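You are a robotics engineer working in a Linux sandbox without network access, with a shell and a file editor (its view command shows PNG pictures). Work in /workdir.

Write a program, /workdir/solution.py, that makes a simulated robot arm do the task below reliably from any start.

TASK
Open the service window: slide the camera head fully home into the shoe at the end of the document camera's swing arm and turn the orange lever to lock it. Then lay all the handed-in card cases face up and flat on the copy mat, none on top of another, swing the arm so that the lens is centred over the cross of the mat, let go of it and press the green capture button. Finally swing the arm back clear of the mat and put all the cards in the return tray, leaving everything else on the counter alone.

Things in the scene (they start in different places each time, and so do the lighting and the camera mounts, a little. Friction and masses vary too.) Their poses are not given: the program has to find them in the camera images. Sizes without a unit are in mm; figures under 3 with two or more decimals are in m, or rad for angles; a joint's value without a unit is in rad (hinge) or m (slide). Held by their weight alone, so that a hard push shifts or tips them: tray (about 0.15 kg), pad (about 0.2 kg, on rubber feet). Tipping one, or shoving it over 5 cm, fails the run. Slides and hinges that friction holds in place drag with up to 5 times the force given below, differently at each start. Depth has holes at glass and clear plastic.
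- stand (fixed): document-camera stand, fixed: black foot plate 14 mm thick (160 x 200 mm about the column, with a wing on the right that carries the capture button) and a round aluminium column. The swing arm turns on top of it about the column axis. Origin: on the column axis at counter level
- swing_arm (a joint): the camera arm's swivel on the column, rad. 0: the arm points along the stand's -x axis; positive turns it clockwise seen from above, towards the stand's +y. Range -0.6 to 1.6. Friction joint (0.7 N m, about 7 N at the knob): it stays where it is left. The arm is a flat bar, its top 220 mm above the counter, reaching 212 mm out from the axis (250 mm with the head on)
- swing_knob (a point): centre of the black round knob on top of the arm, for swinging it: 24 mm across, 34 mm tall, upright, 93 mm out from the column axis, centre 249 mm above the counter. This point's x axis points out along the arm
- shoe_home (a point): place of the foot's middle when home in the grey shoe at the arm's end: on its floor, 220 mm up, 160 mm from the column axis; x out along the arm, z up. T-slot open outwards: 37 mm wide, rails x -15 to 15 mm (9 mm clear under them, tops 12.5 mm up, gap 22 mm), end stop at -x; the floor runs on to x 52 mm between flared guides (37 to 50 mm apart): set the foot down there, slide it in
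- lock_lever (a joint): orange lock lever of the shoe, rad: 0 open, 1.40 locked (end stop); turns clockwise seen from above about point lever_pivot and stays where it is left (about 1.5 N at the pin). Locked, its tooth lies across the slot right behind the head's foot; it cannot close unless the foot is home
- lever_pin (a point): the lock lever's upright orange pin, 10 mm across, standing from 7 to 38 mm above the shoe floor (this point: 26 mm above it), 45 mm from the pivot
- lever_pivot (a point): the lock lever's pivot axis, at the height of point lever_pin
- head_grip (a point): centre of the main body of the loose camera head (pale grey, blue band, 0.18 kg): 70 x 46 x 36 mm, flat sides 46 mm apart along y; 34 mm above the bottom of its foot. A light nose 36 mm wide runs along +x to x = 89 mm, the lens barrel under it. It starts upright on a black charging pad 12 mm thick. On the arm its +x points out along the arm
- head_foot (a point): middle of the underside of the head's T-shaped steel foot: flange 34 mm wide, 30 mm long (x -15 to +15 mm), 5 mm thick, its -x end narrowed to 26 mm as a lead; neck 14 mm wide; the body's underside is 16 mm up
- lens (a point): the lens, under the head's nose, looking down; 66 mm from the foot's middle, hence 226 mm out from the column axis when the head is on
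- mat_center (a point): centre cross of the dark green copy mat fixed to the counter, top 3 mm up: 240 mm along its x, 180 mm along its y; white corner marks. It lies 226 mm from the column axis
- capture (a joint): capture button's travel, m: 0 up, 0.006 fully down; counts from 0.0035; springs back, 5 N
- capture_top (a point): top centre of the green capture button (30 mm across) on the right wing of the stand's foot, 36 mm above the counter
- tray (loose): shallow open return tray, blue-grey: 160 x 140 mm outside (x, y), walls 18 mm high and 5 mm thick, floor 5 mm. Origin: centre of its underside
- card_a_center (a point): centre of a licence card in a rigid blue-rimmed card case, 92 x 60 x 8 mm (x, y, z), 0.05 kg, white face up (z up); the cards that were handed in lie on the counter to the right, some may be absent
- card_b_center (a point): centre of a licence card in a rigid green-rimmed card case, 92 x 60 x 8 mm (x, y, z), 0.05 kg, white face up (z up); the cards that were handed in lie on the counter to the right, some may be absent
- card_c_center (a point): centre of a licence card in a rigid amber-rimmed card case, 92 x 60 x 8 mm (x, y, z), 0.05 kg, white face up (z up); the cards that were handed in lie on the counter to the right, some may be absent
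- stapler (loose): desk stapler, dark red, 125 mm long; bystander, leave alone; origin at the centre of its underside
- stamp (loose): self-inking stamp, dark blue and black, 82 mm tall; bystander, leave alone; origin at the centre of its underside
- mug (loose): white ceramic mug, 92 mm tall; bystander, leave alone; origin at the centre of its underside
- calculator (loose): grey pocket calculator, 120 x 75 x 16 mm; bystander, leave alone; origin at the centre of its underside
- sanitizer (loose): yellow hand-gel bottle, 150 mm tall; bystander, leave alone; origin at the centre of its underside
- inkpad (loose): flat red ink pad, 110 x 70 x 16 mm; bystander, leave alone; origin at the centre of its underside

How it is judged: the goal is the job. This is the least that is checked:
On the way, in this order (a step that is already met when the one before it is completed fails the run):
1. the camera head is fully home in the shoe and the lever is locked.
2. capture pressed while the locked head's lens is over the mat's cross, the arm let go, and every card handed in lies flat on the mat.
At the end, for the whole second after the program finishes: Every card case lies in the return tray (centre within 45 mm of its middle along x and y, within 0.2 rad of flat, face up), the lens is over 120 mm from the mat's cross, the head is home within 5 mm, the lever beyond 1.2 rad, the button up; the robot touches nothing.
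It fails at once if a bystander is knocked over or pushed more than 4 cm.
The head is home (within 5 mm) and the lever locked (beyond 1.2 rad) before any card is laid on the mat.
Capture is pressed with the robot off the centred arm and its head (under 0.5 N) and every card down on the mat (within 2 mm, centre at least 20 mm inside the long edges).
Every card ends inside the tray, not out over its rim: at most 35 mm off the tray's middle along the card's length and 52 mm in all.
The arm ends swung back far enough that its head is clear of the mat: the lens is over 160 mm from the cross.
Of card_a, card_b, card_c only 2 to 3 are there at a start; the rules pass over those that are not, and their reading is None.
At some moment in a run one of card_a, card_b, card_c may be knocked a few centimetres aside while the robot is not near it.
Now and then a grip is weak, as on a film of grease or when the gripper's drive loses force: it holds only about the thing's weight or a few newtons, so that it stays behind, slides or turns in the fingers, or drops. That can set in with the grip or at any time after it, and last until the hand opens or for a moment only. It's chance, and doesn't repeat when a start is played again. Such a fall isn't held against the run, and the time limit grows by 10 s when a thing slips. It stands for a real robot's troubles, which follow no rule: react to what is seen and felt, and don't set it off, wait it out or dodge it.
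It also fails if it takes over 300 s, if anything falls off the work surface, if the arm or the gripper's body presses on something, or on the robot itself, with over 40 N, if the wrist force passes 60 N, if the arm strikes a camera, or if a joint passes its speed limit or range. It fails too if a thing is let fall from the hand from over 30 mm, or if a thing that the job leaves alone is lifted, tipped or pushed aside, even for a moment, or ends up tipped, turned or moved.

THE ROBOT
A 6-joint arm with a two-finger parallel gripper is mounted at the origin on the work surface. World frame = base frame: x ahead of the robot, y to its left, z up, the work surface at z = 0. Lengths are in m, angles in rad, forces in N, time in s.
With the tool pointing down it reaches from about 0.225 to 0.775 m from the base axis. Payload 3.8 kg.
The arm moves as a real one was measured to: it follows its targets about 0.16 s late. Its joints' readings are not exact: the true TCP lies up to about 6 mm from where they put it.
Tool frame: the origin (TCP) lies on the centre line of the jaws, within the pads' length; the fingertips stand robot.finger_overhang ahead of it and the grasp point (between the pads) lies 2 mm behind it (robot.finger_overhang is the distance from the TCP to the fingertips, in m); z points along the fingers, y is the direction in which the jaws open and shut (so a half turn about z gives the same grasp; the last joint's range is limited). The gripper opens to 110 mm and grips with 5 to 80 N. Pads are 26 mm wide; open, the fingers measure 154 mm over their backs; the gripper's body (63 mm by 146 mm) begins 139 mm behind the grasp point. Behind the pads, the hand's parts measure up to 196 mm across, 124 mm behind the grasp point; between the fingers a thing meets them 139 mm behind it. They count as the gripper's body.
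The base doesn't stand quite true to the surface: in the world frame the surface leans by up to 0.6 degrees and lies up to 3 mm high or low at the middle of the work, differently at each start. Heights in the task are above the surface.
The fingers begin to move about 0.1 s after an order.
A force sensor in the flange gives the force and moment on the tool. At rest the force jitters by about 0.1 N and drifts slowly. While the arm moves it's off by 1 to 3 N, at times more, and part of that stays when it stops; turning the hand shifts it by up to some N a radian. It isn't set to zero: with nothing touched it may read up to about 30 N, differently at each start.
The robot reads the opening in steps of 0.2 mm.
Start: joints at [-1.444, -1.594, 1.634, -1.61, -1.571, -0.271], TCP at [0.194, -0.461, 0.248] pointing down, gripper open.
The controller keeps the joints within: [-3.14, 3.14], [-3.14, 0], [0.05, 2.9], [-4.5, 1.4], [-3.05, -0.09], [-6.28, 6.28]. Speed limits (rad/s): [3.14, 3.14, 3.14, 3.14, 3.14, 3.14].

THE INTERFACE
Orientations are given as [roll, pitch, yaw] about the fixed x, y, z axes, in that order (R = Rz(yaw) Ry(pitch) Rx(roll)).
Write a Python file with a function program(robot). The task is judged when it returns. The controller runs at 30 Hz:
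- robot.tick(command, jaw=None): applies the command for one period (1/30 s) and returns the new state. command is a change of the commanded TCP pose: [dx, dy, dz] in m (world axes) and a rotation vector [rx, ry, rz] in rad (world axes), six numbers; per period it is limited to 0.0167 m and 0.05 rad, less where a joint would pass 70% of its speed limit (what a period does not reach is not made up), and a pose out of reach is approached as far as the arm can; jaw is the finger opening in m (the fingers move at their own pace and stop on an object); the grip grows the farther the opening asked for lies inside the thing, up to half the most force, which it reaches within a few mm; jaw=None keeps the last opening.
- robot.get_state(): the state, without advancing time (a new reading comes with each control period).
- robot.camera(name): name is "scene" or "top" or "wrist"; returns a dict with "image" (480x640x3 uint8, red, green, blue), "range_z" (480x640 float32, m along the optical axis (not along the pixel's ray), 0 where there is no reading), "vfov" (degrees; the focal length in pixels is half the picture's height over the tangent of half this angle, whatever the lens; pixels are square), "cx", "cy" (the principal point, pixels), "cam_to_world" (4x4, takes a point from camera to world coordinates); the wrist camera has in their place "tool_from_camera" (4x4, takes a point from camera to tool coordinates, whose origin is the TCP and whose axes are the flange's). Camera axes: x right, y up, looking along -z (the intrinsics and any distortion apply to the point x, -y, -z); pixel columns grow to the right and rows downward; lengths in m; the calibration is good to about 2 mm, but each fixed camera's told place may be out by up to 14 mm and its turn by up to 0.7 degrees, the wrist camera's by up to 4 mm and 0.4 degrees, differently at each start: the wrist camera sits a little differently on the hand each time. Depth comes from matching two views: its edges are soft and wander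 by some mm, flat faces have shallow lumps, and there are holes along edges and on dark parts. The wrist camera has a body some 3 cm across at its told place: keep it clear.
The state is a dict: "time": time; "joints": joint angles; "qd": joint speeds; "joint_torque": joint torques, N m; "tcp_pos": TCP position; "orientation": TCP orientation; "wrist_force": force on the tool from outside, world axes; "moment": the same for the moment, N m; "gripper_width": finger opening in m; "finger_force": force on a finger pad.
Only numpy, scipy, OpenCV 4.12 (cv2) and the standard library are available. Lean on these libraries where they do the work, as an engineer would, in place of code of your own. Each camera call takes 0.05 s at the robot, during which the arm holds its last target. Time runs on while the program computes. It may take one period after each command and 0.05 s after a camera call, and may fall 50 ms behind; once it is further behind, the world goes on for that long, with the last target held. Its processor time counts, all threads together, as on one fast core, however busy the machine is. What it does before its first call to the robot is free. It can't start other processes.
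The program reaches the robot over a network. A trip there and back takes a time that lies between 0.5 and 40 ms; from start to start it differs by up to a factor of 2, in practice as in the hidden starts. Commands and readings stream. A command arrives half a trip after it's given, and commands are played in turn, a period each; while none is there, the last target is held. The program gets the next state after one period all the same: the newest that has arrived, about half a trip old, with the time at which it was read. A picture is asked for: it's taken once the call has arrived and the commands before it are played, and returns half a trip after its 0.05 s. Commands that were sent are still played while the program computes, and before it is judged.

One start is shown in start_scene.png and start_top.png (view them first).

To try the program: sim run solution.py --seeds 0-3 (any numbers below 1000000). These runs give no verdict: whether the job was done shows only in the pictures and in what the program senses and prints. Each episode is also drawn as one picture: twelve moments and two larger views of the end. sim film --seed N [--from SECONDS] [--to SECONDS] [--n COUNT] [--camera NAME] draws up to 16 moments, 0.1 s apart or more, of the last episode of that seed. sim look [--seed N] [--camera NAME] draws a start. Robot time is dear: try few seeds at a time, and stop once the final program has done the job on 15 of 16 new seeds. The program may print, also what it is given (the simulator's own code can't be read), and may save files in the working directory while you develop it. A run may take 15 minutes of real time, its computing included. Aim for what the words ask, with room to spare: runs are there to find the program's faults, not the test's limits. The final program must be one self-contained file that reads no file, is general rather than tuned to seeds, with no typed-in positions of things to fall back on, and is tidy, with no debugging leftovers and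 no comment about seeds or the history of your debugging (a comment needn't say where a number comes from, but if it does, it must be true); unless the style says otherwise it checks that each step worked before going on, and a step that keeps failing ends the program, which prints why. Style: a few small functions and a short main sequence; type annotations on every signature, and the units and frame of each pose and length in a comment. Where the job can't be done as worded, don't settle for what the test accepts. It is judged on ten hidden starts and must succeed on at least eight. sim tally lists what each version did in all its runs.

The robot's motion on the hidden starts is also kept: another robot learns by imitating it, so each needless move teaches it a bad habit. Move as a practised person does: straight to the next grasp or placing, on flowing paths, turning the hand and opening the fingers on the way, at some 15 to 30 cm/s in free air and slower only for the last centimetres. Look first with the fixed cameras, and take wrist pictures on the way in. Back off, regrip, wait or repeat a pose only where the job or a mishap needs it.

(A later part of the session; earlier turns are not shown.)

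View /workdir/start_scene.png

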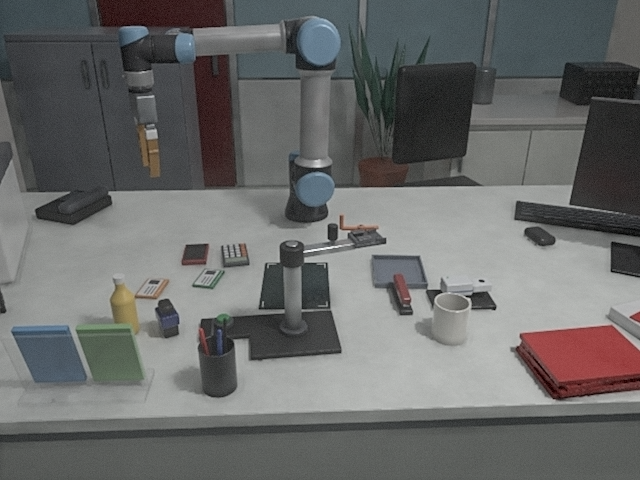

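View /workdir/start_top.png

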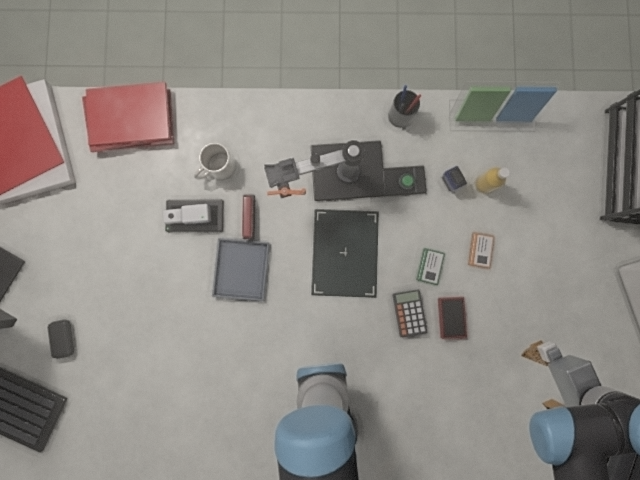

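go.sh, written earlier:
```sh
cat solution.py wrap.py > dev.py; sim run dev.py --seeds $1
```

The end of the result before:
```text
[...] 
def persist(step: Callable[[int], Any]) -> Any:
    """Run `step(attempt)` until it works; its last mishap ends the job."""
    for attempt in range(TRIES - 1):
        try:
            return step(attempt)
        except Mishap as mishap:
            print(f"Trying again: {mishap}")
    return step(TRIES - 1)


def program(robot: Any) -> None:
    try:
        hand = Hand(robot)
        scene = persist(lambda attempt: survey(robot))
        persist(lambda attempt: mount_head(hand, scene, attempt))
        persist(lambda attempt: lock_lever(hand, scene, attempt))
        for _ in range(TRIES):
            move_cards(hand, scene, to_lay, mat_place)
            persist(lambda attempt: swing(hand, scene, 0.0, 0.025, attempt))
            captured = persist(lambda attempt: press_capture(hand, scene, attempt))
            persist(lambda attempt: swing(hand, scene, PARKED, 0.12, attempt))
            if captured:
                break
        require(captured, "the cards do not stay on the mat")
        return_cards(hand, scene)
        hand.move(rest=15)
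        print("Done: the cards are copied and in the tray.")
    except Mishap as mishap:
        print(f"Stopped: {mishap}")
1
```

```bash
cd /workdir && cat solution.py | sed -n 1,520p
```

```bash
cd /workdir && cat solution.py | sed -n 521,1100p; cat go.sh
```

```text
"""Open the service window: mount and lock the camera head, copy the cards, return them.

Units are m, rad, N and s. A Pose is a 4x4 transform into the world (base) frame unless its
comment names another frame. Every frame has z up, and its origin and x axis are:
  hand  the TCP; x along the tool's x, so that the jaws shut along y
  arm   the column axis at the height of the shoe's floor; x out along the swing arm
  head  the middle of the underside of the foot; x along the nose
  card  the middle of the face; x along the length
  mat, tray, button  the middle, on the counter (button: on its top); x along the length
The top camera finds each thing roughly (find_...); the wrist camera refines it on the way in (fit_...).
"""
from collections import deque
from contextlib import suppress
from dataclasses import dataclass
from itertools import product
from typing import Any, Callable, Iterable, Iterator

import cv2
import numpy as np
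from scipy.optimize import least_squares
from scipy.spatial.transform import Rotation

Array = np.ndarray
Pose = np.ndarray
Box = tuple[float, float, float, float]  # centre x, half length, half width, corner radius (m)

RATE = 30                                # control periods per second
PICTURE_TIME = 0.05                      # s from a picture to the state read right after it
LAG = 0.335                              # s from a target to the hand, smoothing included
FAST, BRISK, SLOW = 0.28, 0.15, 0.06     # m/s in free air
GENTLE, CREEP = 0.024, 0.012             # m/s where a touch may come, and where it will
TURN = 1.1                               # rad/s
BUMP = 22.0                              # N at the wrist that ends any free move
FIRM = 12.0                              # N on a pad below which a grip counts as weak
TRIES = 4
REACH = 0.82                             # m from the base axis within which things are sought

ARM_TOP, KNOB_TOP, HEAD_TOP = 0.220, 0.046, 0.052  # m: over the counter, the arm, the foot
KNOB_X, HOME_X, LENS_X = 0.093, 0.160, 0.066       # m along x: arm, arm and head frame
PIVOT = np.array([0.180, 0.046])         # m, the lever's pivot in the arm frame
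PIN_RADIUS = 0.045                       # m from the pivot
PIN_OPEN, LEVER_TRAVEL = 2.82, 1.40      # rad: the open pin's bearing in the arm frame; to locked
HEAD_WIDTH, KNOB_WIDTH = 0.046, 0.024    # m
CARD, MAT, TRAY = (0.092, 0.060), (0.240, 0.180), (0.160, 0.140)  # m, length and width
CARD_THICK, MAT_THICK, TRAY_FLOOR = 0.008, 0.003, 0.005           # m
FACE_MATCH = 0.72                        # least correlation with the print of a card's face
LEANING = 0.06                           # rad of tilt from which a card is not flat
BAND_Y = 0.0235                          # m, the middle of a card's coloured band in the card frame
RIM_HUES = {"blue": (200, 250), "green": (100, 175), "amber": (12, 45)}  # degrees
SLOTS = ((-0.058, 0.041), (-0.058, -0.041), (0.052, -0.025))  # m, mat frame; away from the parked arm
PARKED = 1.25                            # rad from the cross to the arm when it is swung back
OVER_ARM = 0.305                         # m, TCP height at which the fingertips clear arm and head
HAND_RADIUS = 0.125                      # m, kept between a low hand's axis and the swing arm
FLIP = np.diag([1.0, -1.0, -1.0, 1.0])   # the tool frame in the hand frame


class Mishap(Exception):
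    """A step did not work out; it may be tried again."""


def require(condition: bool, why: str) -> None:
    if not condition:
        raise Mishap(why)


# ---------------------------------------------------------------- geometry

def pose(x: float = 0, y: float = 0, z: float = 0,
         yaw: float = 0, pitch: float = 0, roll: float = 0) -> Pose:
    result = np.eye(4)
    result[:3, :3] = Rotation.from_euler("ZYX", [yaw, pitch, roll]).as_matrix()
    result[:3, 3] = x, y, z
    return result


def yaw_of(frame: Pose) -> float:
    return float(np.arctan2(frame[1, 0], frame[0, 0]))


def tilt_of(frame: Pose) -> float:
    return float(np.arccos(min(frame[2, 2], 1.0)))


def wrap(angle: float, period: float = 2 * np.pi) -> float:
    return (angle + period / 2) % period - period / 2


def relative(frame: Pose, other: Pose) -> Pose:
    """`other` in the coordinates of `frame`."""
    return np.linalg.inv(frame) @ other


def local(frame: Pose, points: Array) -> Array:
    """World points in the coordinates of `frame`."""
    return (points - frame[:3, 3].astype(points.dtype)) @ frame[:3, :3].astype(points.dtype)


def apart(a: Pose, b: Pose) -> float:
    """Level distance (m) between two origins."""
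    return float(np.linalg.norm(a[:2, 3] - b[:2, 3]))


def raised(frame: Pose, height: float) -> Pose:
    return pose(z=height) @ frame


def facing(frame: Pose, yaw: float) -> Pose:
    """`frame` or its half turn, whichever points nearer to the world heading `yaw`."""
    return frame if np.cos(yaw_of(frame) - yaw) >= 0 else frame @ pose(yaw=np.pi)


def thin(points: Array, count: int) -> Array:
    return points[np.linspace(0, len(points) - 1, min(count, len(points))).astype(int)]


def fit_plane(points: Array, tolerance: float) -> Pose:
    """A frame on the plane that holds most of the points to within `tolerance` (m)."""
    require(len(points) > 30, "too few depth readings on a surface")
    points = thin(points, 700).astype(float)
    a, b, c = points[np.random.default_rng(0).integers(len(points), size=(3, 80))]
    normals = np.cross(b - a, c - a)
    normals /= np.linalg.norm(normals, axis=1, keepdims=True) + 1e-12
    near = abs(points @ normals.T - (a * normals).sum(1)) < tolerance
    on = near[:, np.argmax(near.sum(0) * (abs(normals[:, 2]) > 0.6))]
    for _ in range(3):
        centre = points[on].mean(0)
        normal = np.linalg.eigh(np.cov(points[on].T))[1][:, 0]
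        on = abs((points - centre) @ normal) < tolerance
    normal *= np.sign(normal[2])
    return pose(*centre, pitch=np.arctan2(normal[0], normal[2]), roll=-np.arcsin(normal[1]))


def onto(plane: Pose, frame: Pose, height: float = 0.0) -> Pose:
    """`frame` laid parallel to `plane`, `height` (m) above it."""
    inside = relative(plane, frame)
    return plane @ pose(*inside[:2, 3], height, yaw_of(inside))


def outside(xy: Array, box: Box) -> Array:
    """Distance (m) of points from a rounded box centred on the x axis; 0 inside it."""
    excess = abs(xy - (box[0], 0)) - np.subtract(box[1:3], box[3])
    return np.maximum(np.linalg.norm(np.maximum(excess, 0), axis=1) - box[3], 0)


def fit_boxes(guess: Pose, parts: list[tuple[Array, Box]], reach: float) -> Pose:
    """Slide and turn `guess` in its plane until each part's world points fill its box.

    Points farther than `reach` (m) from their box belong to something else.
    """
    clouds = []
    for points, box in parts:
        xy = local(guess, points)[:, :2].astype(float)
        gap = outside(xy, (box[0], box[1] - 0.006, box[2] - 0.006, 0.0))
        clouds.append((thin(xy[(gap > 0) & (outside(xy, box) < reach)], 500), box))
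    require(sum(len(xy) for xy, _ in clouds) > 30, "too few points to fit a shape")

    def overflow(p: Array) -> Array:
        turn = np.array([[np.cos(p[2]), -np.sin(p[2])], [np.sin(p[2]), np.cos(p[2])]])
        return np.concatenate([outside((xy - p[:2]) @ turn, box) for xy, box in clouds]) * 1000

    x, y, yaw = least_squares(overflow, np.zeros(3), loss="soft_l1", x_scale=(0.01, 0.01, 0.2),
                              ftol=1e-4, max_nfev=25).x
    return guess @ pose(x, y, yaw=yaw)


# ---------------------------------------------------------------- seeing

class View:
    """A picture as world points, heights over the counter, and colours relative to the counter."""

    def __init__(self, shot: dict, camera: Pose, hand: Pose | None = None,
                 hidden: Array | None = None) -> None:
        """For the wrist camera, `hand` is the hand's pose and `hidden` the pixels that show it."""
        self.hand, self.close = hand, hand is not None
        self.points = unproject(shot, camera)
        if self.close:
            self.points[hidden] = np.nan
        focal = focal_length(shot)
        self.projection = np.array([[focal, 0, -shot["cx"], 0], [0, -focal, -shot["cy"], 0],
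                                    [0, 0, -1, 0]]) @ np.linalg.inv(camera)
        sample, colours = self.points[::6, ::6], shot["image"][::6, ::6]
        low = abs(sample[..., 2]) < 0.04
        require(low.sum() > 100, "the counter is not in view")
        grey = colours.mean(2)
        counter = low & (grey > 0.7 * np.percentile(grey[low], 85))
        self.ground = fit_plane(sample[counter], 0.0012 if self.close else 0.005)
        self.height = local(self.ground, self.points)[..., 2]
        white = np.median(colours[counter], axis=0).astype(np.float32)
        self.hue, saturation, self.value = cv2.split(
            cv2.cvtColor(cv2.blur(shot["image"] / white, (3, 3)), cv2.COLOR_RGB2HSV))
        self.chroma = saturation * self.value

    def tinted(self, hues: tuple[float, float], chroma: float) -> Array:
        """The pixels within `hues` (degrees) and more colourful than `chroma`."""
        return (self.hue > hues[0]) & (self.hue < hues[1]) & (self.chroma > chroma)

    def between(self, low: float, high: float) -> Array:
        """The pixels from `low` to `high` (m) above the counter."""
        return (self.height > low) & (self.height < high)

    def pixels(self, frame: Pose, xs: Array, ys: Array) -> tuple[Array, Array]:
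        """The rows and columns at which a grid of spots (m) in the plane of `frame` appears."""
        x, y = (grid.ravel() for grid in np.meshgrid(xs, ys, indexing="ij"))
        spots = np.c_[x, y, np.ones_like(x)] @ (self.projection @ frame)[:, [0, 1, 3]].T
        u, v = np.rint(spots[:, :2] / spots[:, 2:]).astype(int).T
        rows, columns = self.value.shape
        return v.clip(0, rows - 1), u.clip(0, columns - 1)

    def blobs(self, mask: Array, thinnest: int = 1,
              largest: float = 1.0) -> Iterator[tuple[Pose, Array, Array]]:
        """Each patch's bounding rectangle (pose; length and width) and world points.

        Parts narrower than `thinnest` pixels and patches longer than `largest` (m) are left out.
        """
        if np.count_nonzero(mask) < 30:
            return
        image = cv2.morphologyEx(mask.view(np.uint8), cv2.MORPH_CLOSE, np.ones((3, 3), np.uint8))
        image = cv2.morphologyEx(image, cv2.MORPH_OPEN, np.ones((thinnest, thinnest), np.uint8))
        for contour in cv2.findContours(image, cv2.RETR_EXTERNAL, cv2.CHAIN_APPROX_SIMPLE)[0]:
            if cv2.contourArea(contour) < 30:
                continue
            u, v, width, height = cv2.boundingRect(contour)
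            window = np.s_[v:v + height, u:u + width]
            filled = cv2.fillPoly(np.zeros((height, width), np.uint8), [contour - (u, v)], 1)
            points = self.points[window][(filled > 0) & mask[window]]
            if np.ptp(points[:, 0]) > largest or np.ptp(points[:, 1]) > largest:
                continue
            flat = local(self.ground, points)
            centre, size, angle = cv2.minAreaRect(flat[:, :2] * 1000)
            yaw = wrap(np.radians(angle + 90 * (size[1] > size[0])), np.pi)
            frame = self.ground @ pose(*np.divide(centre, 1000), np.median(flat[:, 2]), yaw)
            yield frame, np.sort(size)[::-1] / 1000, points

    def find(self, masks: Iterable[Array], size: tuple[float, float], tolerance: float,
             name: str) -> Pose:
        """The patch that best matches `size` (m), trying masks until one is well within `tolerance`."""
        best, error = None, tolerance
        for mask in masks:
            for frame, sides, _ in self.blobs(mask, 5):
                if abs(sides - size).max() < error:
                    best, error = frame, abs(sides - size).max()
            if error < tolerance / 2:
                break
        require(best is not None, f"the {name} is not to be seen")
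        return best


def focal_length(shot: dict) -> float:
    """In pixels."""
    return len(shot["image"]) / 2 / np.tan(np.radians(shot["vfov"]) / 2)


def unproject(shot: dict, camera: Pose) -> Array:
    """Each pixel's point in the frame that `camera` is given in; NaN where there is no depth."""
    depth = np.where(shot["range_z"] > 0, shot["range_z"], np.float32(np.nan))
    rows, columns = depth.shape
    focal = focal_length(shot)
    right = ((np.arange(columns) - shot["cx"]) / focal).astype(np.float32)
    up = ((shot["cy"] - np.arange(rows)) / focal).astype(np.float32)[:, None]
    return cv2.transform(cv2.merge([right * depth, up * depth, -depth]), camera[:3])


def fingers(shot: dict, camera: Pose, jaw: float) -> Array:
    """The pixels of a wrist picture that show the hand, with their blurred edges.

    `camera` is in the hand frame and `jaw` is the opening (m).
    """
    x, y, z = cv2.split(unproject(shot, camera))
    hand = (z > 0.09) & (x > -0.04) | (z > -0.02) & (abs(x) < 0.016) & (abs(y) > jaw / 2 - 0.0015)
    return cv2.dilate(hand.astype(np.uint8), np.ones((7, 7), np.uint8)) > 0


def calibrate_wrist(shot: dict, jaw: float) -> Pose:
    """The wrist camera in the hand frame, shifted so that it sees the open fingers where they are."""
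    x, y, z = unproject(shot, shot["tool_from_camera"]).reshape(-1, 3).T  # tool frame
    inner = (abs(abs(y) - jaw / 2) < 0.006) & (abs(x - 0.002) < 0.006) & (abs(z + 0.04) < 0.03)
    dy = (np.median(y[inner & (y > 0)]) + np.median(y[inner & (y < 0)])) / 2
    depth_in_finger = abs(y - dy) - jaw / 2
    flank = (abs(depth_in_finger - 0.012) < 0.008) & (x < 0) & (abs(z + 0.065) < 0.035)
    dx = np.median(x[flank]) + 0.0118    # the flank that faces the camera is at x = -11.8 mm
    root = (abs(depth_in_finger - 0.006) < 0.003) & (abs(x - dx) < 0.005) & (abs(z + 0.106) < 0.009)
    dz = np.median(z[root]) + 0.1063     # the step at the finger's root is at z = -106.3 mm
    require(np.linalg.norm([dx, dy, dz]) < 0.009, "the wrist camera does not see the fingers")
    return FLIP @ pose(-dx, -dy, -dz) @ shot["tool_from_camera"]


def find_mat(view: View) -> Pose:
    dark = (view.value < 0.7) & view.between(-0.012, 0.015)
    masks = (dark & view.tinted((90, 210), chroma) for chroma in (0.015, 0.008, 0.03, 0.003))
    return onto(view.ground, view.find(masks, MAT, 0.02, "mat"))


def fit_mat(view: View, guess: Pose) -> Pose:
    mask = (view.value < 0.7) & view.between(0.0012, 0.006)
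    parts = [(view.points[::2, ::2][mask[::2, ::2]], (0, MAT[0] / 2 - 0.002, MAT[1] / 2 - 0.002, 0))]
    return fit_boxes(fit_boxes(onto(view.ground, guess), parts, 0.03), parts, 0.005)


def find_tray(view: View) -> Pose:
    low = view.between(-0.012, 0.035)
    masks = (low & view.tinted((200, 250), chroma) for chroma in (0.05, 0.035, 0.07, 0.025))
    return onto(view.ground, view.find(masks, TRAY, 0.015, "tray"))


def fit_tray(view: View, guess: Pose) -> Pose:
    mask = view.between(0.003, 0.022) & (view.value > 0.4) & view.tinted((190, 260), 0.02)
    parts = [(view.points[::2, ::2][mask[::2, ::2]], (0, TRAY[0] / 2 - 0.001, TRAY[1] / 2 - 0.001, 0))]
    return fit_boxes(fit_boxes(onto(view.ground, guess), parts, 0.015), parts, 0.005)


def find_button(view: View) -> Pose:
    level = view.between(0.02, 0.05)
    masks = (level & view.tinted((100, 175), chroma) for chroma in (0.13, 0.08, 0.2, 0.05))
    return view.find(masks, (0.03, 0.03), 0.01, "capture button")


def find_cards(view: View) -> dict[str, Pose]:
    """The cards that lie face up in view, by the colour of their rims."""
    level = view.between(0.005, 0.05) if view.close else view.between(-0.008, 0.04)
    cards = {}
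    for name, hues in RIM_HUES.items():
        for card in card_candidates(view, level & view.tinted(hues, 0.04)):
            with suppress(Mishap):
                cards[name] = fit_card(view, card) if view.close else onto(view.ground, card, CARD_THICK)
                break
    return cards


def card_candidates(view: View, rim: Array) -> Iterator[Pose]:
    """Card poses that fit a patch of `rim` pixels: the coloured band alone, or with more of the rim."""
    tint = np.where(rim, view.chroma, 0)
    off_mat = [] if view.close else [tint * (view.value > 0.52)]  # the mat is green too, but darker
    for image, chroma in product([tint, *off_mat], np.geomspace(0.3, 0.045, 8)):
        for patch, (length, width), _ in view.blobs(image > chroma, 7 if view.close else 3, 0.13):
            if abs(length - 0.09) < 0.01 and width < 0.068:
                inward = BAND_Y if width < 0.024 else (CARD[1] + 0.002 - width) / 2
                for turn in (0, np.pi):
                    score, card = match_face(view, patch @ pose(yaw=turn) @ pose(y=-inward))
                    band = view.pixels(card, np.linspace(-0.035, 0.035, 8), np.array([BAND_Y]))
                    if score > FACE_MATCH and rim[band].mean() > 0.6:
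                        yield card


def match_face(view: View, guess: Pose) -> tuple[float, Pose]:
    """How well (correlation) a white face with its dark photo shows near `guess`, and where."""
    step, search = 0.002, 3  # m between samples; samples to look either way
    face = np.ones((40, 20), np.float32)  # x from -39 mm and y from -24 mm in the card frame
    face[2:13, 3:17] = 0                  # the photo
    face[18:38, 8:18] = 0.8               # the text
    xs = -0.039 + step * np.arange(-search, face.shape[0] + search)
    ys = -0.024 + step * np.arange(-search, face.shape[1] + search)
    seen = view.value[view.pixels(guess, xs, ys)].reshape(len(xs), len(ys))
    _, score, _, (j, i) = cv2.minMaxLoc(cv2.matchTemplate(seen, face, cv2.TM_CCOEFF_NORMED))
    return score, guess @ pose((i - search) * step, (j - search) * step)


def fit_card(view: View, guess: Pose) -> Pose:
    """Refine a card's pose from the depth of its face, which has to be flat and uncovered."""
    points = view.points[::2, ::2][abs(view.points[::2, ::2, 2] - guess[2, 3]) < 0.03]
    face = fit_plane(points[outside(local(guess, points)[:, :2], (0, 0.04, 0.024, 0)) == 0], 0.0012)
    require(relative(view.ground, face)[2, 3] > 0.004, "that is the bare counter")
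    top = points[abs(local(face, points)[:, 2]) < 0.002]
    parts = [(top, (0, CARD[0] / 2 - 0.002, CARD[1] / 2 - 0.002, 0))]
    card = fit_boxes(onto(face, guess), parts, 0.007)
    spots = view.points[view.pixels(card, np.linspace(-0.04, 0.04, 9), np.linspace(-0.024, 0.024, 5))]
    require((abs(local(card, spots)[:, 2]) < 0.0025).mean() > 0.7, "the card is covered")
    return card


def find_head(view: View) -> Pose:
    """The loose head, upright on its pad or on the counter; the dark dot marks its nose."""
    tall = view.between(0.034, 0.08) & (view.chroma < 0.25)
    tall &= np.linalg.norm(view.points[..., :2], axis=2) < REACH
    masks = (tall & (view.value > pale) for pale in (0.8, 0.6, 0.45))
    frame = view.find(masks, (0.124, HEAD_WIDTH), 0.018, "camera head")
    xy = local(frame, view.points[tall])[:, :2]
    strip = (abs(xy[:, 1]) < 0.008) & (abs(abs(xy[:, 0]) - 0.04) < 0.01)
    shade = view.value[tall]
    if shade[strip & (xy[:, 0] < 0)].mean() < shade[strip & (xy[:, 0] > 0)].mean():
        frame = frame @ pose(yaw=np.pi)
    return frame @ pose(-0.027, 0, 0.006 - HEAD_TOP)


def fit_head(view: View, guess: Pose, reach: float = 0.03) -> Pose:
    """Refine the head's pose from the tops of its body and of its nose, 9 mm lower."""
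    level = (guess @ pose(z=HEAD_TOP))[2, 3]
    points = view.points[(view.chroma < 0.2) & (abs(view.points[..., 2] - level) < 0.045)]
    near = local(guess, points)
    body = (outside(near[:, :2], (0, 0.03, 0.02, 0)) < reach / 2) & (near[:, 2] > HEAD_TOP - 0.025)
    top = fit_plane(points[body], 0.001)
    drop = -local(top, points)[:, 2]
    ahead = near[:, 0] > 0.04 + reach / 2
    lid, lid_box = points[abs(drop) < 0.0025], (0, 0.033, 0.021, 0.002)
    parts = [(lid, lid_box), (points[ahead & (abs(drop - 0.009) < 0.002)], (0.06, 0.027, 0.016, 0.002))]
    head = fit_boxes(fit_boxes(onto(top, guess @ pose(z=HEAD_TOP)), parts, reach), parts, 0.005)
    xy = local(head, lid)[:, :2]
    xy = xy[outside(xy, lid_box) < 0.005]
    require(len(xy) > 200 and abs(np.ptp(xy[:, 1]) - HEAD_WIDTH) < 0.008,
            "the camera head is not upright where it was expected")
    return head @ pose(z=-HEAD_TOP)


def find_arm(view: View, mat: Pose) -> Pose:
    """The swing arm: the long thing at its height near the mat, pointing to its orange lever."""
    high = view.between(ARM_TOP - 0.025, ARM_TOP + 0.06)
    high &= np.linalg.norm(view.points[..., :2] - mat[:2, 3], axis=2) < 0.38
    orange = view.tinted((10, 35), 0.15)
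    points = max((blob[2] for blob in view.blobs(high & ~orange)), key=len, default=None)
    require(points is not None and (high & orange).any(), "the swing arm is not to be seen")
    centre = points.mean(0)
    axis = np.linalg.eigh(np.cov(points[:, :2].T))[1][:, 1]
    axis *= np.sign(axis @ (np.median(view.points[high & orange], axis=0) - centre)[:2])
    frame = onto(view.ground, pose(*centre, np.arctan2(axis[1], axis[0])), ARM_TOP)
    frame = frame @ pose(np.percentile(local(frame, points)[:, 0], 1) + 0.024)
    x = local(frame, points)[:, 0]
    return fit_boxes(frame, [(points[x < 0.015], (0, 0.024, 0.024, 0.024)),
                             (points[abs(x - 0.08) < 0.04], (0.08, 0.06, 0.008, 0)),
                             (points[x > 0.14], (0.175, 0.034, 0.02, 0))], 0.012)


def fit_arm(view: View, guess: Pose) -> Pose:
    """Refine the arm's pose from its knob, bar, hub and (unless the head hides them) rails."""
    points = view.points[view.between(ARM_TOP - 0.01, ARM_TOP + 0.06) & (view.chroma < 0.15)]
    frame = onto(view.ground, guess, ARM_TOP)
    near = local(frame, points)
    knob = points[(abs(near[:, 2] - KNOB_TOP) < 0.004)
                  & (outside(near[:, :2], (KNOB_X - 0.01, 0.03, 0.035, 0.03)) == 0)]
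    require(len(knob) > 50, "the swing knob is not to be seen")
    frame = frame @ pose(*np.median(local(frame, knob), axis=0)[:2] - (KNOB_X, 0))
    x, y, z = local(frame, points).T
    bar = (abs(z) < 0.005) & (x > 0.035) & (x < 0.13) & (abs(y) < 0.025)
    require(bar.sum() > 100, "the swing arm is not to be seen")
    floor = float(np.median(z[bar]))
    ledge = abs(z - floor - 0.0125) < 0.002
    parts = [(knob, (KNOB_X, 0.01, 0.01, 0.01)),
             (points[bar & (abs(z - floor) < 0.002)], (0.085, 0.08, 0.0115, 0)),
             (points[ledge & (x < 0.04)], (0, 0.025, 0.025, 0.025)),
             (points[ledge & (abs(x - HOME_X) < 0.012)], (HOME_X, 0.03, 0.0215, 0))]
    return fit_boxes(frame @ pose(z=floor), parts, 0.008)


def fit_lever(view: View, arm: Pose) -> tuple[float, Pose]:
    """The lever's turn (rad, 0 open) and the arm's pose, from where the pin stands about the column."""
    pin = view.tinted((10, 35), 0.1) & view.between(ARM_TOP + 0.033, ARM_TOP + 0.042)
    xy = local(arm, view.points[pin])[:, :2]
    xy = xy[np.linalg.norm(xy - PIVOT, axis=1) < PIN_RADIUS + 0.03]
    require(len(xy) > 20, "the lock lever is not to be seen")
    x, y = np.median(xy, axis=0)
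    turns = np.linspace(-0.2, LEVER_TRAVEL + 0.3, 96)
    path = complex(*PIVOT) + PIN_RADIUS * np.exp(1j * (PIN_OPEN - turns))
    best = np.argmin(abs(abs(path) - np.hypot(x, y)))
    return float(turns[best]), arm @ pose(yaw=np.arctan2(y, x) - np.angle(path[best]))


# ---------------------------------------------------------------- moving

class Hand:
    """Streams straight legs through a smoothing window, which rounds their corners and ends.

    Targets are kept as (x, y, z, yaw, pitch, roll) of the hand frame in the world.
    """
    WINDOW = np.hanning(14)[1:-1] / np.hanning(14).sum()

    def __init__(self, robot: Any) -> None:
        self.robot = robot
        self.state = robot.get_state()
        self.tip = robot.finger_overhang   # m from the TCP to the fingertips
        self.sent = self.measured()
        self.recent = deque([self.coordinates(self.sent, 0.0)] * len(self.WINDOW), len(self.WINDOW))
        self.forces = deque([self.state["wrist_force"]], 4)
        self.jaw = self.state["gripper_width"]
        self.holding: float | None = None  # m, the width of what is gripped
        self.camera = calibrate_wrist(robot.camera("wrist"), self.jaw)

    @staticmethod
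    def coordinates(frame: Pose, near_yaw: float) -> Array:
        yaw, pitch, roll = Rotation.from_matrix(frame[:3, :3]).as_euler("ZYX")
        return np.array([*frame[:3, 3], near_yaw + wrap(yaw - near_yaw), pitch, roll])

    def measured(self) -> Pose:
        return pose(*self.state["tcp_pos"], *self.state["orientation"][::-1]) @ FLIP

    def goal(self) -> Pose:
        return pose(*self.recent[-1])

    def force(self) -> Array:
        """The smoothed wrist force (N, world axes), bias included."""
        return np.mean(self.forces, axis=0)

    def step(self, target: Array) -> None:
        self.recent.append(target)
        command = pose(*self.WINDOW @ np.array(self.recent))
        turn = Rotation.from_matrix(command[:3, :3] @ self.sent[:3, :3].T).as_rotvec()
        self.state = self.robot.tick([*(command - self.sent)[:3, 3], *turn], self.jaw)
        self.sent = command
        self.forces.append(self.state["wrist_force"])

    def stop(self) -> None:
        """Drop the targets still in the window."""
        self.recent.extend([self.coordinates(self.sent, self.recent[-1][3])] * len(self.WINDOW))

    def halt(self) -> None:
        """Stop, and also take back the commands that the lagging arm has yet to follow."""
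        self.stop()
        ahead, here = self.recent[-1][:3], self.state["tcp_pos"]
        for position in np.linspace(ahead, here, int(np.linalg.norm(ahead - here) / 0.008) + 2)[1:]:
            self.recent.extend([np.r_[position, self.recent[-1][3:]]] * len(self.WINDOW))
            self.step(self.recent[-1])

    def move(self, *legs: tuple[Pose, float], rest: int = 0, touch: float | None = None,
             limit: float = BUMP, soft: bool = False, firm: bool = False,
             jaw: float | None = None) -> bool:
        """Follow legs of (hand pose, m/s), then hold the last for `rest` periods.

        The opening changes to `jaw` (m) once the hand is away from where it started.
        Stops and returns True when a force of `touch` (N) opposes the last leg. A `soft` move gives
        way to forces across that leg. It is a mishap if the force jumps by more than `limit` (N),
        if what is held is lost, or if a grip that has to be `firm` weakens.
        """
        path = [self.recent[-1]]
```

```text
        for frame, speed in legs:
            start, end = path[-1], self.coordinates(frame, path[-1][3])
            seconds = max(np.linalg.norm((end - start)[:3]) / speed, abs(end - start)[3:].max() / TURN)
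            path += list(np.linspace(start, end, int(np.ceil(seconds * RATE)) + 1)[1:])
        ahead = (path[-1] - path[max(len(path) - 2, 0)])[:3]
        ahead /= np.linalg.norm(ahead) + 1e-12
        zero, given, origin = self.force(), np.zeros(6), self.state["tcp_pos"]
        usual = zero  # follows the bias, which drifts as the hand turns
        for target in path[1:] + [path[-1]] * rest:
            gone = np.linalg.norm(self.state["tcp_pos"] - origin)
            if jaw is not None and gone > 0.02:
                self.jaw = jaw
            self.step(target + given)
            if touch is not None and (zero - self.forces[-1]) @ ahead > touch:
                self.halt()
                return True
            usual = usual + (self.forces[-1] - usual) * (0.05 if gone > 0.003 else 1.0)
            jolt = self.forces[-1] - usual
            if np.linalg.norm(jolt) > limit:
                self.halt()
                for _ in range(8):
                    self.step(self.recent[-1] + np.r_[jolt * 1.5e-5, 0, 0, 0])
                raise Mishap("the hand ran into something")
            require(not self.lost(), "the thing slipped out of the fingers")
            require(not firm or self.state["finger_force"] > FIRM, "the grip went weak")
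            if soft:
                side = self.force() - zero
                side -= ahead * (side @ ahead)
                given[:3] += (side - np.clip(side, -3, 3)) * 6e-6
        return False

    def lost(self) -> bool:
        """Whether the fingers have closed on nothing, or been forced apart, while gripping."""
        width = self.state["gripper_width"]
        empty = width < self.jaw + 0.0012 and self.state["finger_force"] < 3
        return self.holding is not None and (empty or width > self.holding + 0.007)

    def close(self, width: float, squeeze: float = 0.012) -> None:
        """Start closing on a thing `width` (m) across, aiming `squeeze` (m) inside it."""
        self.holding, self.jaw = width, width - squeeze
        self.step(self.recent[-1])

    def confirm_grip(self, name: str) -> None:
        for _ in range(RATE * 2 // 3):
            self.step(self.recent[-1])
            if self.state["finger_force"] > FIRM and not self.lost():
                return
        raise Mishap(f"no firm grip on the {name}")

    def release(self, jaw: float) -> None:
        """Open to `jaw` (m) and wait until the fingers begin to part."""
        self.holding, self.jaw, start = None, jaw, self.state["gripper_width"]
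        for _ in range(RATE // 2):
            if self.state["gripper_width"] > min(start + 0.0005, jaw - 0.001):
                break
            self.step(self.recent[-1])

    def look(self) -> View:
        """A wrist view; the hand need not be at rest."""
        before, asked = self.coordinates(self.measured(), self.recent[-1][3]), self.state["time"]
        shot = self.robot.camera("wrist")
        self.state = self.robot.get_state()
        after = self.coordinates(self.measured(), before[3])
        hand = pose(*after + (before - after) * PICTURE_TIME / max(self.state["time"] - asked, PICTURE_TIME))
        hidden = fingers(shot, self.camera, self.state["gripper_width"])
        return View(shot, hand @ self.camera, hand, hidden)


@dataclass
class Scene:
    """Where things were last seen (world poses)."""
    mat: Pose
    tray: Pose
    button: Pose
    arm: Pose
    head: Pose
    cards: dict[str, Pose]
    top_fix: Pose              # world transform that corrects the top camera's told pose
    lever: float = 0.0         # rad from open
    centred: Pose | None = None  # the arm frame as it will be when it points at the cross


def survey(robot: Any) -> Scene:
    """Find everything roughly with the top camera, levelled on the counter."""
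    shot = robot.camera("top")
    ground = View(shot, shot["cam_to_world"]).ground
    fix = pose(*ground[:2, 3]) @ np.linalg.inv(ground)
    view = View(shot, fix @ shot["cam_to_world"])
    mat, cards = find_mat(view), find_cards(view)
    require(len(cards) >= 2, "fewer than two cards are to be seen")
    return Scene(mat, find_tray(view), find_button(view), find_arm(view, mat), find_head(view),
                 cards, fix)


def bearing(frame: Pose, other: Pose) -> float:
    """The direction (rad, anticlockwise from x) in which `other`'s origin lies in `frame`."""
    x, y = relative(frame, other)[:2, 3]
    return float(np.arctan2(y, x))


def see_mat_and_tray(scene: Scene, view: View) -> None:
    """Update mat and tray from a wrist view, and shift what only the top camera has seen alike."""
    mat = fit_mat(view, scene.mat)
    shift = pose(*(mat - scene.mat)[:2, 3])
    scene.mat, scene.tray = mat, fit_tray(view, shift @ scene.tray)
    scene.button, scene.top_fix = shift @ scene.button, shift @ scene.top_fix
    scene.cards = {name: shift @ card for name, card in scene.cards.items()}
    arm = onto(view.ground, scene.arm, ARM_TOP)
    scene.centred = arm @ pose(yaw=bearing(arm, mat))


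def update_cards(scene: Scene, view: View) -> None:
    """Update from a distant view the cards that are new, have been knocked aside or lean."""
    for name, card in find_cards(view).items():
        if name not in scene.cards or 0.014 < apart(card, scene.cards[name]) < 0.16 or tilt_of(card) > LEANING:
            scene.cards[name] = card


def track_cards(scene: Scene, view: View, held: str) -> None:
    """Follow the cards on the mat and in the tray, half hidden by the `held` one, by their rims."""
    for name, card in scene.cards.items():
        rim = view.tinted(RIM_HUES[name], 0.06) & view.between(0.009, 0.032)
        points = view.points[cv2.morphologyEx(rim.view(np.uint8), cv2.MORPH_OPEN, np.ones((3, 3))) > 0]
        within = [outside(local(frame, points)[:, :2], (0, x / 2 - margin, y / 2 - margin, 0)) == 0
                  for frame, (x, y), margin in ((scene.mat, MAT, 0.0), (scene.tray, TRAY, 0.01))]
        points, box = points[np.any(within, axis=0)], (0, CARD[0] / 2, CARD[1] / 2, 0)
        stray = outside(local(card, points)[:, :2], box)
        if name != held and ((stray > 0.01) & (stray < 0.08)).sum() > 120:
            scene.cards[name] = fit_boxes(card, [(points, box)], 0.08)


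def check_cards(hand: Hand, scene: Scene) -> None:
    shot = hand.robot.camera("top")
    update_cards(scene, View(shot, scene.top_fix @ shot["cam_to_world"]))


def route(start: Pose, goal: Pose, arm: Pose) -> list[tuple[Pose, float]]:
    """Fast legs from `start` to `goal`, bending over or around the swing arm where it is in the way."""
    a = Hand.coordinates(start, 0.0)
    b = Hand.coordinates(goal, a[3])
    line = np.linspace(a, b, 41)
    outline = [(0, 0), (KNOB_X, 0), (HOME_X, 0), (0.23, 0), (0.19, 0.09)]  # m, arm frame
    offsets = line[:, None, :2] - (np.array(outline) @ arm[:2, :2].T + arm[:2, 3])
    gaps = np.linalg.norm(offsets, axis=2)
    near = np.flatnonzero(gaps.min(1) < HAND_RADIUS)
    over = np.array([a[2], b[2]]) > OVER_ARM - 0.02
    if len(near) == 0 or over.all():
        return [(goal, FAST)]
    if over.any():
        via = line[near[-1] if over[0] else near[0]].copy()
        via[2] = OVER_ARM
    else:
        i, j = np.unravel_index(gaps.argmin(), gaps.shape)
        if i in (0, len(line) - 1):
            return [(goal, FAST)]
        via = line[i].copy()
        via[:2] += offsets[i, j] * ((HAND_RADIUS + 0.01) / gaps[i, j] - 1)
    return [(pose(*via), FAST), (goal, FAST)]


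def approach(hand: Hand, scene: Scene, above: Pose, jaw: float | None = None,
             clear: float = 0.05) -> View:
    """Travel to `above`, setting the `jaw` (m) on the way, and look while easing in.

    The fingertips first rise straight up to the world height `clear` (m).
    """
    start = raised(hand.goal(), max(clear + hand.tip - hand.goal()[2, 3], 0.0))
    hand.move((start, BRISK), *route(start, raised(above, 0.02), scene.arm), (above, SLOW), jaw=jaw)
    return hand.look()


def descend(hand: Hand, target: Pose, rest: int) -> None:
    """Come down on `target`, slowly for the last 15 mm."""
    hand.move((raised(target, 0.015), BRISK), (target, SLOW), rest=rest)


def withdraw(hand: Hand, jaw: float, height: float = 0.05) -> View:
    """Let go by opening to `jaw` (m), rise by `height` (m) and look at what was left."""
    hand.release(jaw)
    hand.move((raised(hand.goal(), height - 0.02), BRISK), (raised(hand.goal(), height), SLOW))
    return hand.look()


# ---------------------------------------------------------------- the head and its lever

def shoe(scene: Scene, x: float = 0.0, z: float = 0.0) -> Pose:
    """The head's pose `x` (m) out from home and `z` (m) above the shoe's floor."""
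    return scene.arm @ pose(HOME_X + x, 0, z)


def see_head(view: View, guess: Pose) -> Pose:
    """The head near `guess`, or else wherever it stands on the counter."""
    try:
        return fit_head(view, guess)
    except Mishap:
        return fit_head(view, find_head(view))


def pick_head(hand: Hand, scene: Scene) -> Pose:
    """Grip the head low on its flat sides; returns the head in the hand frame."""
    view = approach(hand, scene, scene.head @ pose(0.025, 0, 0.11), 0.076)
    scene.head = see_head(view, scene.head)
    grasp = pose(0.004, 0, 0.02 + hand.tip)  # the hand in the head frame
    hand.jaw = HEAD_WIDTH + 0.018
    hand.move((scene.head @ pose(z=0.035) @ grasp, BRISK), (scene.head @ grasp, 0.09), rest=10)
    hand.close(HEAD_WIDTH)
    hand.confirm_grip("camera head")
    return np.linalg.inv(grasp)


def put_back(hand: Hand, scene: Scene, held: Pose) -> None:
    """Set the head down where it was picked up, allowing for how it has slid in the fingers."""
    hand.move(rest=4)
    view = hand.look()
    held = relative(view.hand, fit_head(view, view.hand @ pose(z=-0.008) @ held))
    down = scene.head @ np.linalg.inv(held)
    if hand.goal()[2, 3] > down[2, 3] + 0.03:
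        hand.move((raised(down, 0.025), FAST), rest=6)
    hand.move((down, GENTLE), rest=10, touch=5)


def carry_head(hand: Hand, scene: Scene, held: Pose) -> None:
    """Lift the head to the shoe's level; if the grip weakens on the way up, set it down again."""
    lifted = raised(hand.goal(), 0.04)
    *rise, across = route(lifted, shoe(scene, 0.085, 0.04) @ np.linalg.inv(held), scene.arm)
    try:
        hand.move((lifted, BRISK), *rise, firm=True)
    except Mishap:
        hand.stop()
        if not hand.lost():
            put_back(hand, scene, held)
        raise
    hand.move(across)


def land_head(hand: Hand, scene: Scene, held: Pose) -> Pose:
    """Look at head and shoe together and lower the foot between the guides; returns `held` as seen."""
    hand.move((shoe(scene, 0.06, 0.035) @ np.linalg.inv(held), 0.08), rest=4)
    view = hand.look()
    scene.arm = fit_arm(view, scene.arm)
    scene.head = fit_head(view, view.hand @ held, 0.02)
    held = relative(view.hand, scene.head)
    landing = shoe(scene, 0.037, 0.0012) @ np.linalg.inv(held)
    if hand.move((raised(landing, 0.012), 0.08), (landing, GENTLE), rest=5, touch=6):
        return pose(z=(landing - hand.goal())[2, 3] - 0.0012) @ held
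    return held


def slide_head(hand: Hand, scene: Scene, held: Pose) -> bool:
    """Slide the foot in to the end stop; if it jams short of it, back out and return False."""
    def at(x: float) -> Pose:
        return shoe(scene, x, 0.0012) @ np.linalg.inv(held)

    hand.move((at(0.004), 0.045), (at(-0.005), CREEP), rest=12, touch=6, soft=True)
    scene.head = hand.goal() @ held
    if relative(shoe(scene), scene.head)[0, 3] < 0.002:
        return True
    hand.move((at(0.04), 0.04), soft=True)
    return False


def mount_head(hand: Hand, scene: Scene, attempt: int) -> None:
    if attempt:
        view = withdraw(hand, 0.076, float(np.clip(0.33 - hand.goal()[2, 3], 0.025, 0.07)))
        with suppress(Mishap):
            scene.head = see_head(view, scene.head)
    held = pick_head(hand, scene)
    if apart(scene.head, shoe(scene)) > 0.055 or scene.head[2, 3] < ARM_TOP / 2:
        carry_head(hand, scene, held)
        held = land_head(hand, scene, held)
    for _ in range(TRIES):
        if slide_head(hand, scene, held):
            break
        held = land_head(hand, scene, held)
    view = withdraw(hand, HEAD_WIDTH + 0.016)
    scene.arm, scene.head = fit_arm(view, scene.arm), fit_head(view, scene.head, 0.02)
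    offset = relative(shoe(scene), scene.head)
    require(offset[0, 3] < 0.001 and np.linalg.norm(offset[:3, 3]) < 0.005,
            "the head is not home in the shoe")
    with suppress(Mishap):  # a finger may hide the pin
        scene.lever, _ = fit_lever(view, scene.arm)


def at_pin(hand: Hand, arm: Pose, turn: float) -> Pose:
    """The hand round the pin of the lever at `turn` (rad), the jaws across the pin's path."""
    return arm @ pose(*PIVOT, 0.02 + hand.tip, PIN_OPEN - turn - np.pi) @ pose(-PIN_RADIUS)


def lock_lever(hand: Hand, scene: Scene, attempt: int) -> None:
    """Cage the pin between the fingers and lead it round to the stop."""
    start = at_pin(hand, scene.arm, scene.lever)
    hand.move((raised(start, 0.045), BRISK), jaw=0.02)
    hand.jaw = 0.02
    descend(hand, start, rest=3)
    hand.jaw = 0.012
    turns = np.linspace(scene.lever, LEVER_TRAVEL + 0.065, 16)
    with suppress(Mishap):  # a lever that balks shows in the picture below
        hand.move(*[(at_pin(hand, scene.arm, turn), 0.05 if turn < 1.4 else 0.025) for turn in turns],
                  rest=10, limit=30)
    view = withdraw(hand, 0.036)
    scene.lever, scene.arm = fit_lever(view, scene.arm)
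    require(scene.lever > LEVER_TRAVEL - 0.12, "the lever did not lock")
    see_mat_and_tray(scene, view)


# ---------------------------------------------------------------- the cards

def choose_grasp(hand: Hand, view: View, card: Pose) -> tuple[Pose, float, float]:
    """The grasp with most room for the fingers: hand pose, the width gripped and the opening (m)."""
    x, y, z = local(card, view.points[::2, ::2][view.between(0.004, 0.2)[::2, ::2]]).T
    other = (z > -0.005) & (outside(np.c_[x, y], (0, CARD[0] / 2, CARD[1] / 2, 0)) > 0.003)
    options = []
    for across, slide, play in product((1, 0), (0, 0.02, -0.02), (0.016, 0.009)):
        along, side = (x[other], y[other]) if across else (y[other], x[other])
        slide *= 1 if across else 0.6
        jaw = CARD[across] + play
        back = jaw / 2 + 0.006 + 0.3 * (z[other] + CARD_THICK)  # the fingers thicken upwards
        blocked = ((abs(along - slide) < 0.017) & (abs(side) < back)).sum()
        grasp = card @ (pose(slide) if across else pose(y=slide, yaw=np.pi / 2))
        options.append((max(blocked, 5), grasp, CARD[across], jaw))
    _, grasp, width, jaw = min(options, key=lambda option: option[0])
    return facing(grasp, yaw_of(hand.goal())) @ pose(z=hand.tip - CARD_THICK + 0.0014), width, jaw


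def look_at_card(hand: Hand, scene: Scene, name: str, attempt: int) -> View:
    """Come in over a card, from higher up on each further attempt, and update the cards in view."""
    guess = facing(scene.cards[name], 0.0)
    above = pose(*guess[:2, 3], guess[2, 3] + 0.075 + 0.04 * attempt, yaw_of(guess)) @ pose(0.015)
    view = approach(hand, scene, above, CARD[1] + 0.016)
    seen = find_cards(view)
    scene.cards.update(seen)
    if name not in seen:
        check_cards(hand, scene)
        raise Mishap(f"the {name} card does not lie face up where it was expected")
    return view


def pick_card(hand: Hand, scene: Scene, name: str, view: View) -> Pose:
    """Grip a card by its edges; returns the card in the hand frame."""
    card = scene.cards[name]
    grasp, width, hand.jaw = choose_grasp(hand, view, card)
    if abs(yaw_of(relative(grasp, hand.goal()))) > 0.5:
        hand.move((raised(grasp, 0.05), BRISK))
    descend(hand, grasp, rest=9)
    hand.close(width, squeeze=0.004)  # under a full grip the soft fingertips ride over the thin edge
    check_cards(hand, scene)
    hand.confirm_grip(f"{name} card")
    return relative(grasp, card)


def move_card(hand: Hand, scene: Scene, name: str, view: View,
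              place: Callable[[Scene, str], Pose]) -> None:
    """Take a card in `view` to `place(scene, name)`, whose z is its face's height over the counter."""
    held = None
    try:
        held = pick_card(hand, scene, name, view)
        yaw = yaw_of(hand.goal() @ held)
        spot = facing(place(scene, name), yaw)
        view = approach(hand, scene, raised(spot, 0.04) @ np.linalg.inv(held), clear=0.06)
        track_cards(scene, view, name)
        spot = facing(place(scene, name), yaw)
        doubt = 0.04  # m above the landing from which to feel for it
        with suppress(Mishap):
            seen = relative(view.hand, fit_card(view, view.hand @ held))
            held[:3, 3], doubt = seen[:3, 3], 0.009 + CARD[0] / 2 * tilt_of(seen)
        landing = onto(view.ground, spot, spot[2, 3] + 0.0003) @ np.linalg.inv(held)
        if apart(landing, hand.goal()) > 0.015:
            hand.move((raised(landing, 0.035), BRISK))
        hand.move((raised(landing, doubt), 0.11), (landing, GENTLE), rest=11, touch=5)
    finally:
        if held is not None:
            card = hand.measured() @ held
            scene.cards[name] = onto(pose(), card, CARD_THICK) if hand.lost() else card
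        hand.release((hand.holding or CARD[1]) + 0.014)
        check_cards(hand, scene)


def overlap(a: Pose, b: Pose, margin: float) -> bool:
    """Whether two cards, each grown by `margin` (m) all round, cover a common spot."""
    size = tuple(1000 * (side + 2 * margin) for side in CARD)
    rectangles = [(tuple(1000 * card[:2, 3]), size, np.degrees(yaw_of(card))) for card in (a, b)]
    return cv2.rotatedRectangleIntersection(*rectangles)[0] != cv2.INTERSECT_NONE


def lies_on(scene: Scene, name: str, other: str) -> bool:
    """Whether one card lies partly on the other."""
    card, below = scene.cards[name], scene.cards[other]
    return overlap(card, below, -0.004) and card[2, 3] > below[2, 3]


def extent(frame: Pose, card: Pose) -> tuple[Array, Array]:
    """How far (m) along x and y of `frame` a card's centre and its corners lie from the origin."""
    inside = abs(relative(frame, card))
    return inside[:2, 3], inside[:2, 3] + inside[:2, :2] @ CARD / 2


def on_mat(scene: Scene, name: str) -> bool:
    centre, corners = extent(scene.mat, scene.cards[name])
    return (all(centre < np.divide(MAT, 2) - 0.025) and all(corners < np.divide(MAT, 2) + 0.008)
            and tilt_of(scene.cards[name]) < LEANING
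            and not any(lies_on(scene, name, other) for other in scene.cards))


def in_tray(scene: Scene, name: str) -> bool:
    centre, corners = extent(scene.tray, scene.cards[name])
    return (all(centre < (0.033, 0.04)) and all(corners < np.divide(TRAY, 2) + 0.003)
            and tilt_of(scene.cards[name]) < 0.15)


def free_slots(scene: Scene, cards: list[str]) -> list[Pose]:
    """The places on the mat that none of `cards` reaches into."""
    slots = [onto(pose(), scene.mat, MAT_THICK + CARD_THICK) @ pose(x, y) for x, y in SLOTS]
    return [slot for slot in slots if not any(overlap(slot, scene.cards[name], 0.003) for name in cards)]


def to_lay(scene: Scene) -> list[str]:
    """The cards still to be laid on the mat, or first those astray on it that leave them no room."""
    laid = [name for name in scene.cards if on_mat(scene, name)]
    left = [name for name in scene.cards if name not in laid]
    astray = [name for name in scene.cards if len(free_slots(scene, [name])) < len(SLOTS) - 1]
    crowded = left and len(free_slots(scene, list(scene.cards))) < len(left)
    return astray if crowded and astray else left


def to_return(scene: Scene) -> list[str]:
    return [name for name in scene.cards if not in_tray(scene, name)]


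def mat_place(scene: Scene, name: str) -> Pose:
    slots = free_slots(scene, [other for other in scene.cards if other != name])
    require(len(slots) > 0, "there is no room on the mat")
    return slots[0]


def tray_place(scene: Scene, name: str) -> Pose:
    """The top of the stack in the tray, as far as the walls leave the fingers room there."""
    stack = [relative(scene.tray, card)[:2, 3] for other, card in scene.cards.items()
             if other != name and apart(card, scene.tray) < 0.06]
    x, y = np.clip(np.mean(stack or [(0, 0)], axis=0), -0.017, 0.017)
    return onto(pose(), scene.tray @ pose(x, y), TRAY_FLOOR + (len(stack) + 1) * CARD_THICK)


def move_cards(hand: Hand, scene: Scene, waiting: Callable[[Scene], list[str]],
               place: Callable[[Scene, str], Pose]) -> None:
    """Move the `waiting` cards, uncovered and nearest first, until none is left."""
    def move_next(attempt: int) -> None:
        if names := waiting(scene):
            name = min(names, key=lambda name: (any(lies_on(scene, other, name) for other in names),
                                                apart(scene.cards[name], hand.goal())))
            view = look_at_card(hand, scene, name, attempt)
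            if name in waiting(scene):
                move_card(hand, scene, name, view, place)

    for _ in range(3 * len(RIM_HUES)):
        persist(move_next)
    require(not waiting(scene), "the cards do not stay where they are put")


def return_cards(hand: Hand, scene: Scene) -> None:
    """Stack the cards in the tray and check them while the hand rises."""
    for _ in range(TRIES):
        move_cards(hand, scene, to_return, tray_place)
        scene.cards.update(find_cards(withdraw(hand, hand.jaw, 0.09)))
        if not to_return(scene):
            return
    raise Mishap("the cards do not stay in the tray")


# ---------------------------------------------------------------- the swing arm and the button

def lens_error(scene: Scene) -> float:
    """The anticlockwise swing (rad) that takes the lens over the cross."""
    return -bearing(scene.centred, scene.head @ pose(LENS_X))


def see_arm(scene: Scene, view: View) -> None:
    """Update the arm, its mounted head and the cards below from a wrist view."""
    scene.arm = fit_arm(view, scene.arm)
    scene.head = fit_head(view, shoe(scene), 0.012)
    update_cards(scene, view)


def drag_knob(hand: Hand, scene: Scene, at_knob: Pose, offset: float) -> None:
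    """Lead the gripped knob round until the lens is `offset` (rad) clockwise of the cross.

    Arm and fingers yield to the joint's friction, so the way to the cross is finished by sight.
    """
    def lead(angle: float, rate: float, rest: int = 0) -> None:
        """Turn on by `angle` (rad) at `rate` (rad/s)."""
        about = scene.arm @ pose(yaw=yaw_of(relative(scene.arm @ at_knob, hand.goal())))
        grip = relative(about, hand.goal())
        turns = np.linspace(0, angle, int(abs(angle) / rate * RATE / 3) + 2)[1:]
        hand.move(*[(about @ pose(yaw=turn) @ grip, rate * KNOB_X) for turn in turns],
                  rest=rest, limit=40, firm=True)

    angle, slow = lens_error(scene) - offset, 0.22
    if offset != 0 or angle < 0.3:
        lead(angle + 0.015 * np.sign(angle), 1.0 if offset else slow, rest=12)
        return
    head = relative(hand.goal(), scene.head)
    lead(angle - 0.22, 1.0)
    lead(0.13, slow)
    view = hand.look()
    scene.head = fit_head(view, view.hand @ head, 0.015)
    lead(lens_error(scene) - slow * LAG, slow, rest=13)


def swing(hand: Hand, scene: Scene, offset: float, tolerance: float, attempt: int) -> None:
    """Swing the arm by its knob until the lens is `offset` (rad) clockwise of the cross."""
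    at_knob = pose(KNOB_X, 0, KNOB_TOP - 0.026 + hand.tip, np.pi)  # the hand in the arm frame
    see_arm(scene, approach(hand, scene, raised(scene.arm @ at_knob, 0.05), KNOB_WIDTH + 0.022))
    descend(hand, scene.arm @ at_knob, rest=8)
    try:
        hand.close(KNOB_WIDTH)
        hand.confirm_grip("knob")
        drag_knob(hand, scene, at_knob, offset)
    except Mishap as mishap:  # the picture below tells how far the arm has come
        print(f"Letting go of the knob: {mishap}")
    scene.arm = scene.arm @ pose(yaw=yaw_of(relative(scene.arm @ at_knob, hand.goal())))
    see_arm(scene, withdraw(hand, KNOB_WIDTH + 0.022))
    require(abs(lens_error(scene) - offset) < tolerance, "the arm did not swing to its place")


def press_capture(hand: Hand, scene: Scene, attempt: int) -> bool:
    """Press the button; returns False if a card has left its place on the mat meanwhile."""
    above = pose(*scene.button[:2, 3], 0.11 + 0.025 * attempt, yaw_of(scene.mat)) @ pose(0.015)
    scene.button = find_button(approach(hand, scene, above, 0.0))
    check_cards(hand, scene)
    if to_lay(scene):
        return False
    top = pose(*scene.button[:3, 3], yaw_of(above)) @ pose(z=hand.tip)
    hand.move((raised(top, 0.012), BRISK), (raised(top, 0.002), 0.04))
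    zero = hand.force()
    hand.move((raised(top, -0.0055), 0.025), rest=14, touch=14)
    pushed, travel = (hand.force() - zero)[2], top[2, 3] - hand.measured()[2, 3]
    check_cards(hand, scene)
    require(pushed > 2 and travel > 0.004, "the capture button did not go down")
    return not to_lay(scene)


# ---------------------------------------------------------------- the job

def persist(step: Callable[[int], Any]) -> Any:
    """Run `step(attempt)` until it works; its last mishap ends the job."""
    for attempt in range(TRIES - 1):
        try:
            return step(attempt)
        except Mishap as mishap:
            print(f"Trying again: {mishap}")
    return step(TRIES - 1)


def program(robot: Any) -> None:
    try:
        hand = Hand(robot)
        scene = persist(lambda attempt: survey(robot))
        persist(lambda attempt: mount_head(hand, scene, attempt))
        persist(lambda attempt: lock_lever(hand, scene, attempt))
        for _ in range(TRIES):
            move_cards(hand, scene, to_lay, mat_place)
            persist(lambda attempt: swing(hand, scene, 0.0, 0.025, attempt))
            captured = persist(lambda attempt: press_capture(hand, scene, attempt))
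            persist(lambda attempt: swing(hand, scene, PARKED, 0.12, attempt))
            if captured:
                break
        require(captured, "the cards do not stay on the mat")
        return_cards(hand, scene)
        hand.move(rest=15)
        print("Done: the cards are copied and in the tray.")
    except Mishap as mishap:
        print(f"Stopped: {mishap}")
cat solution.py wrap.py > dev.py; sim run dev.py --seeds $1
```

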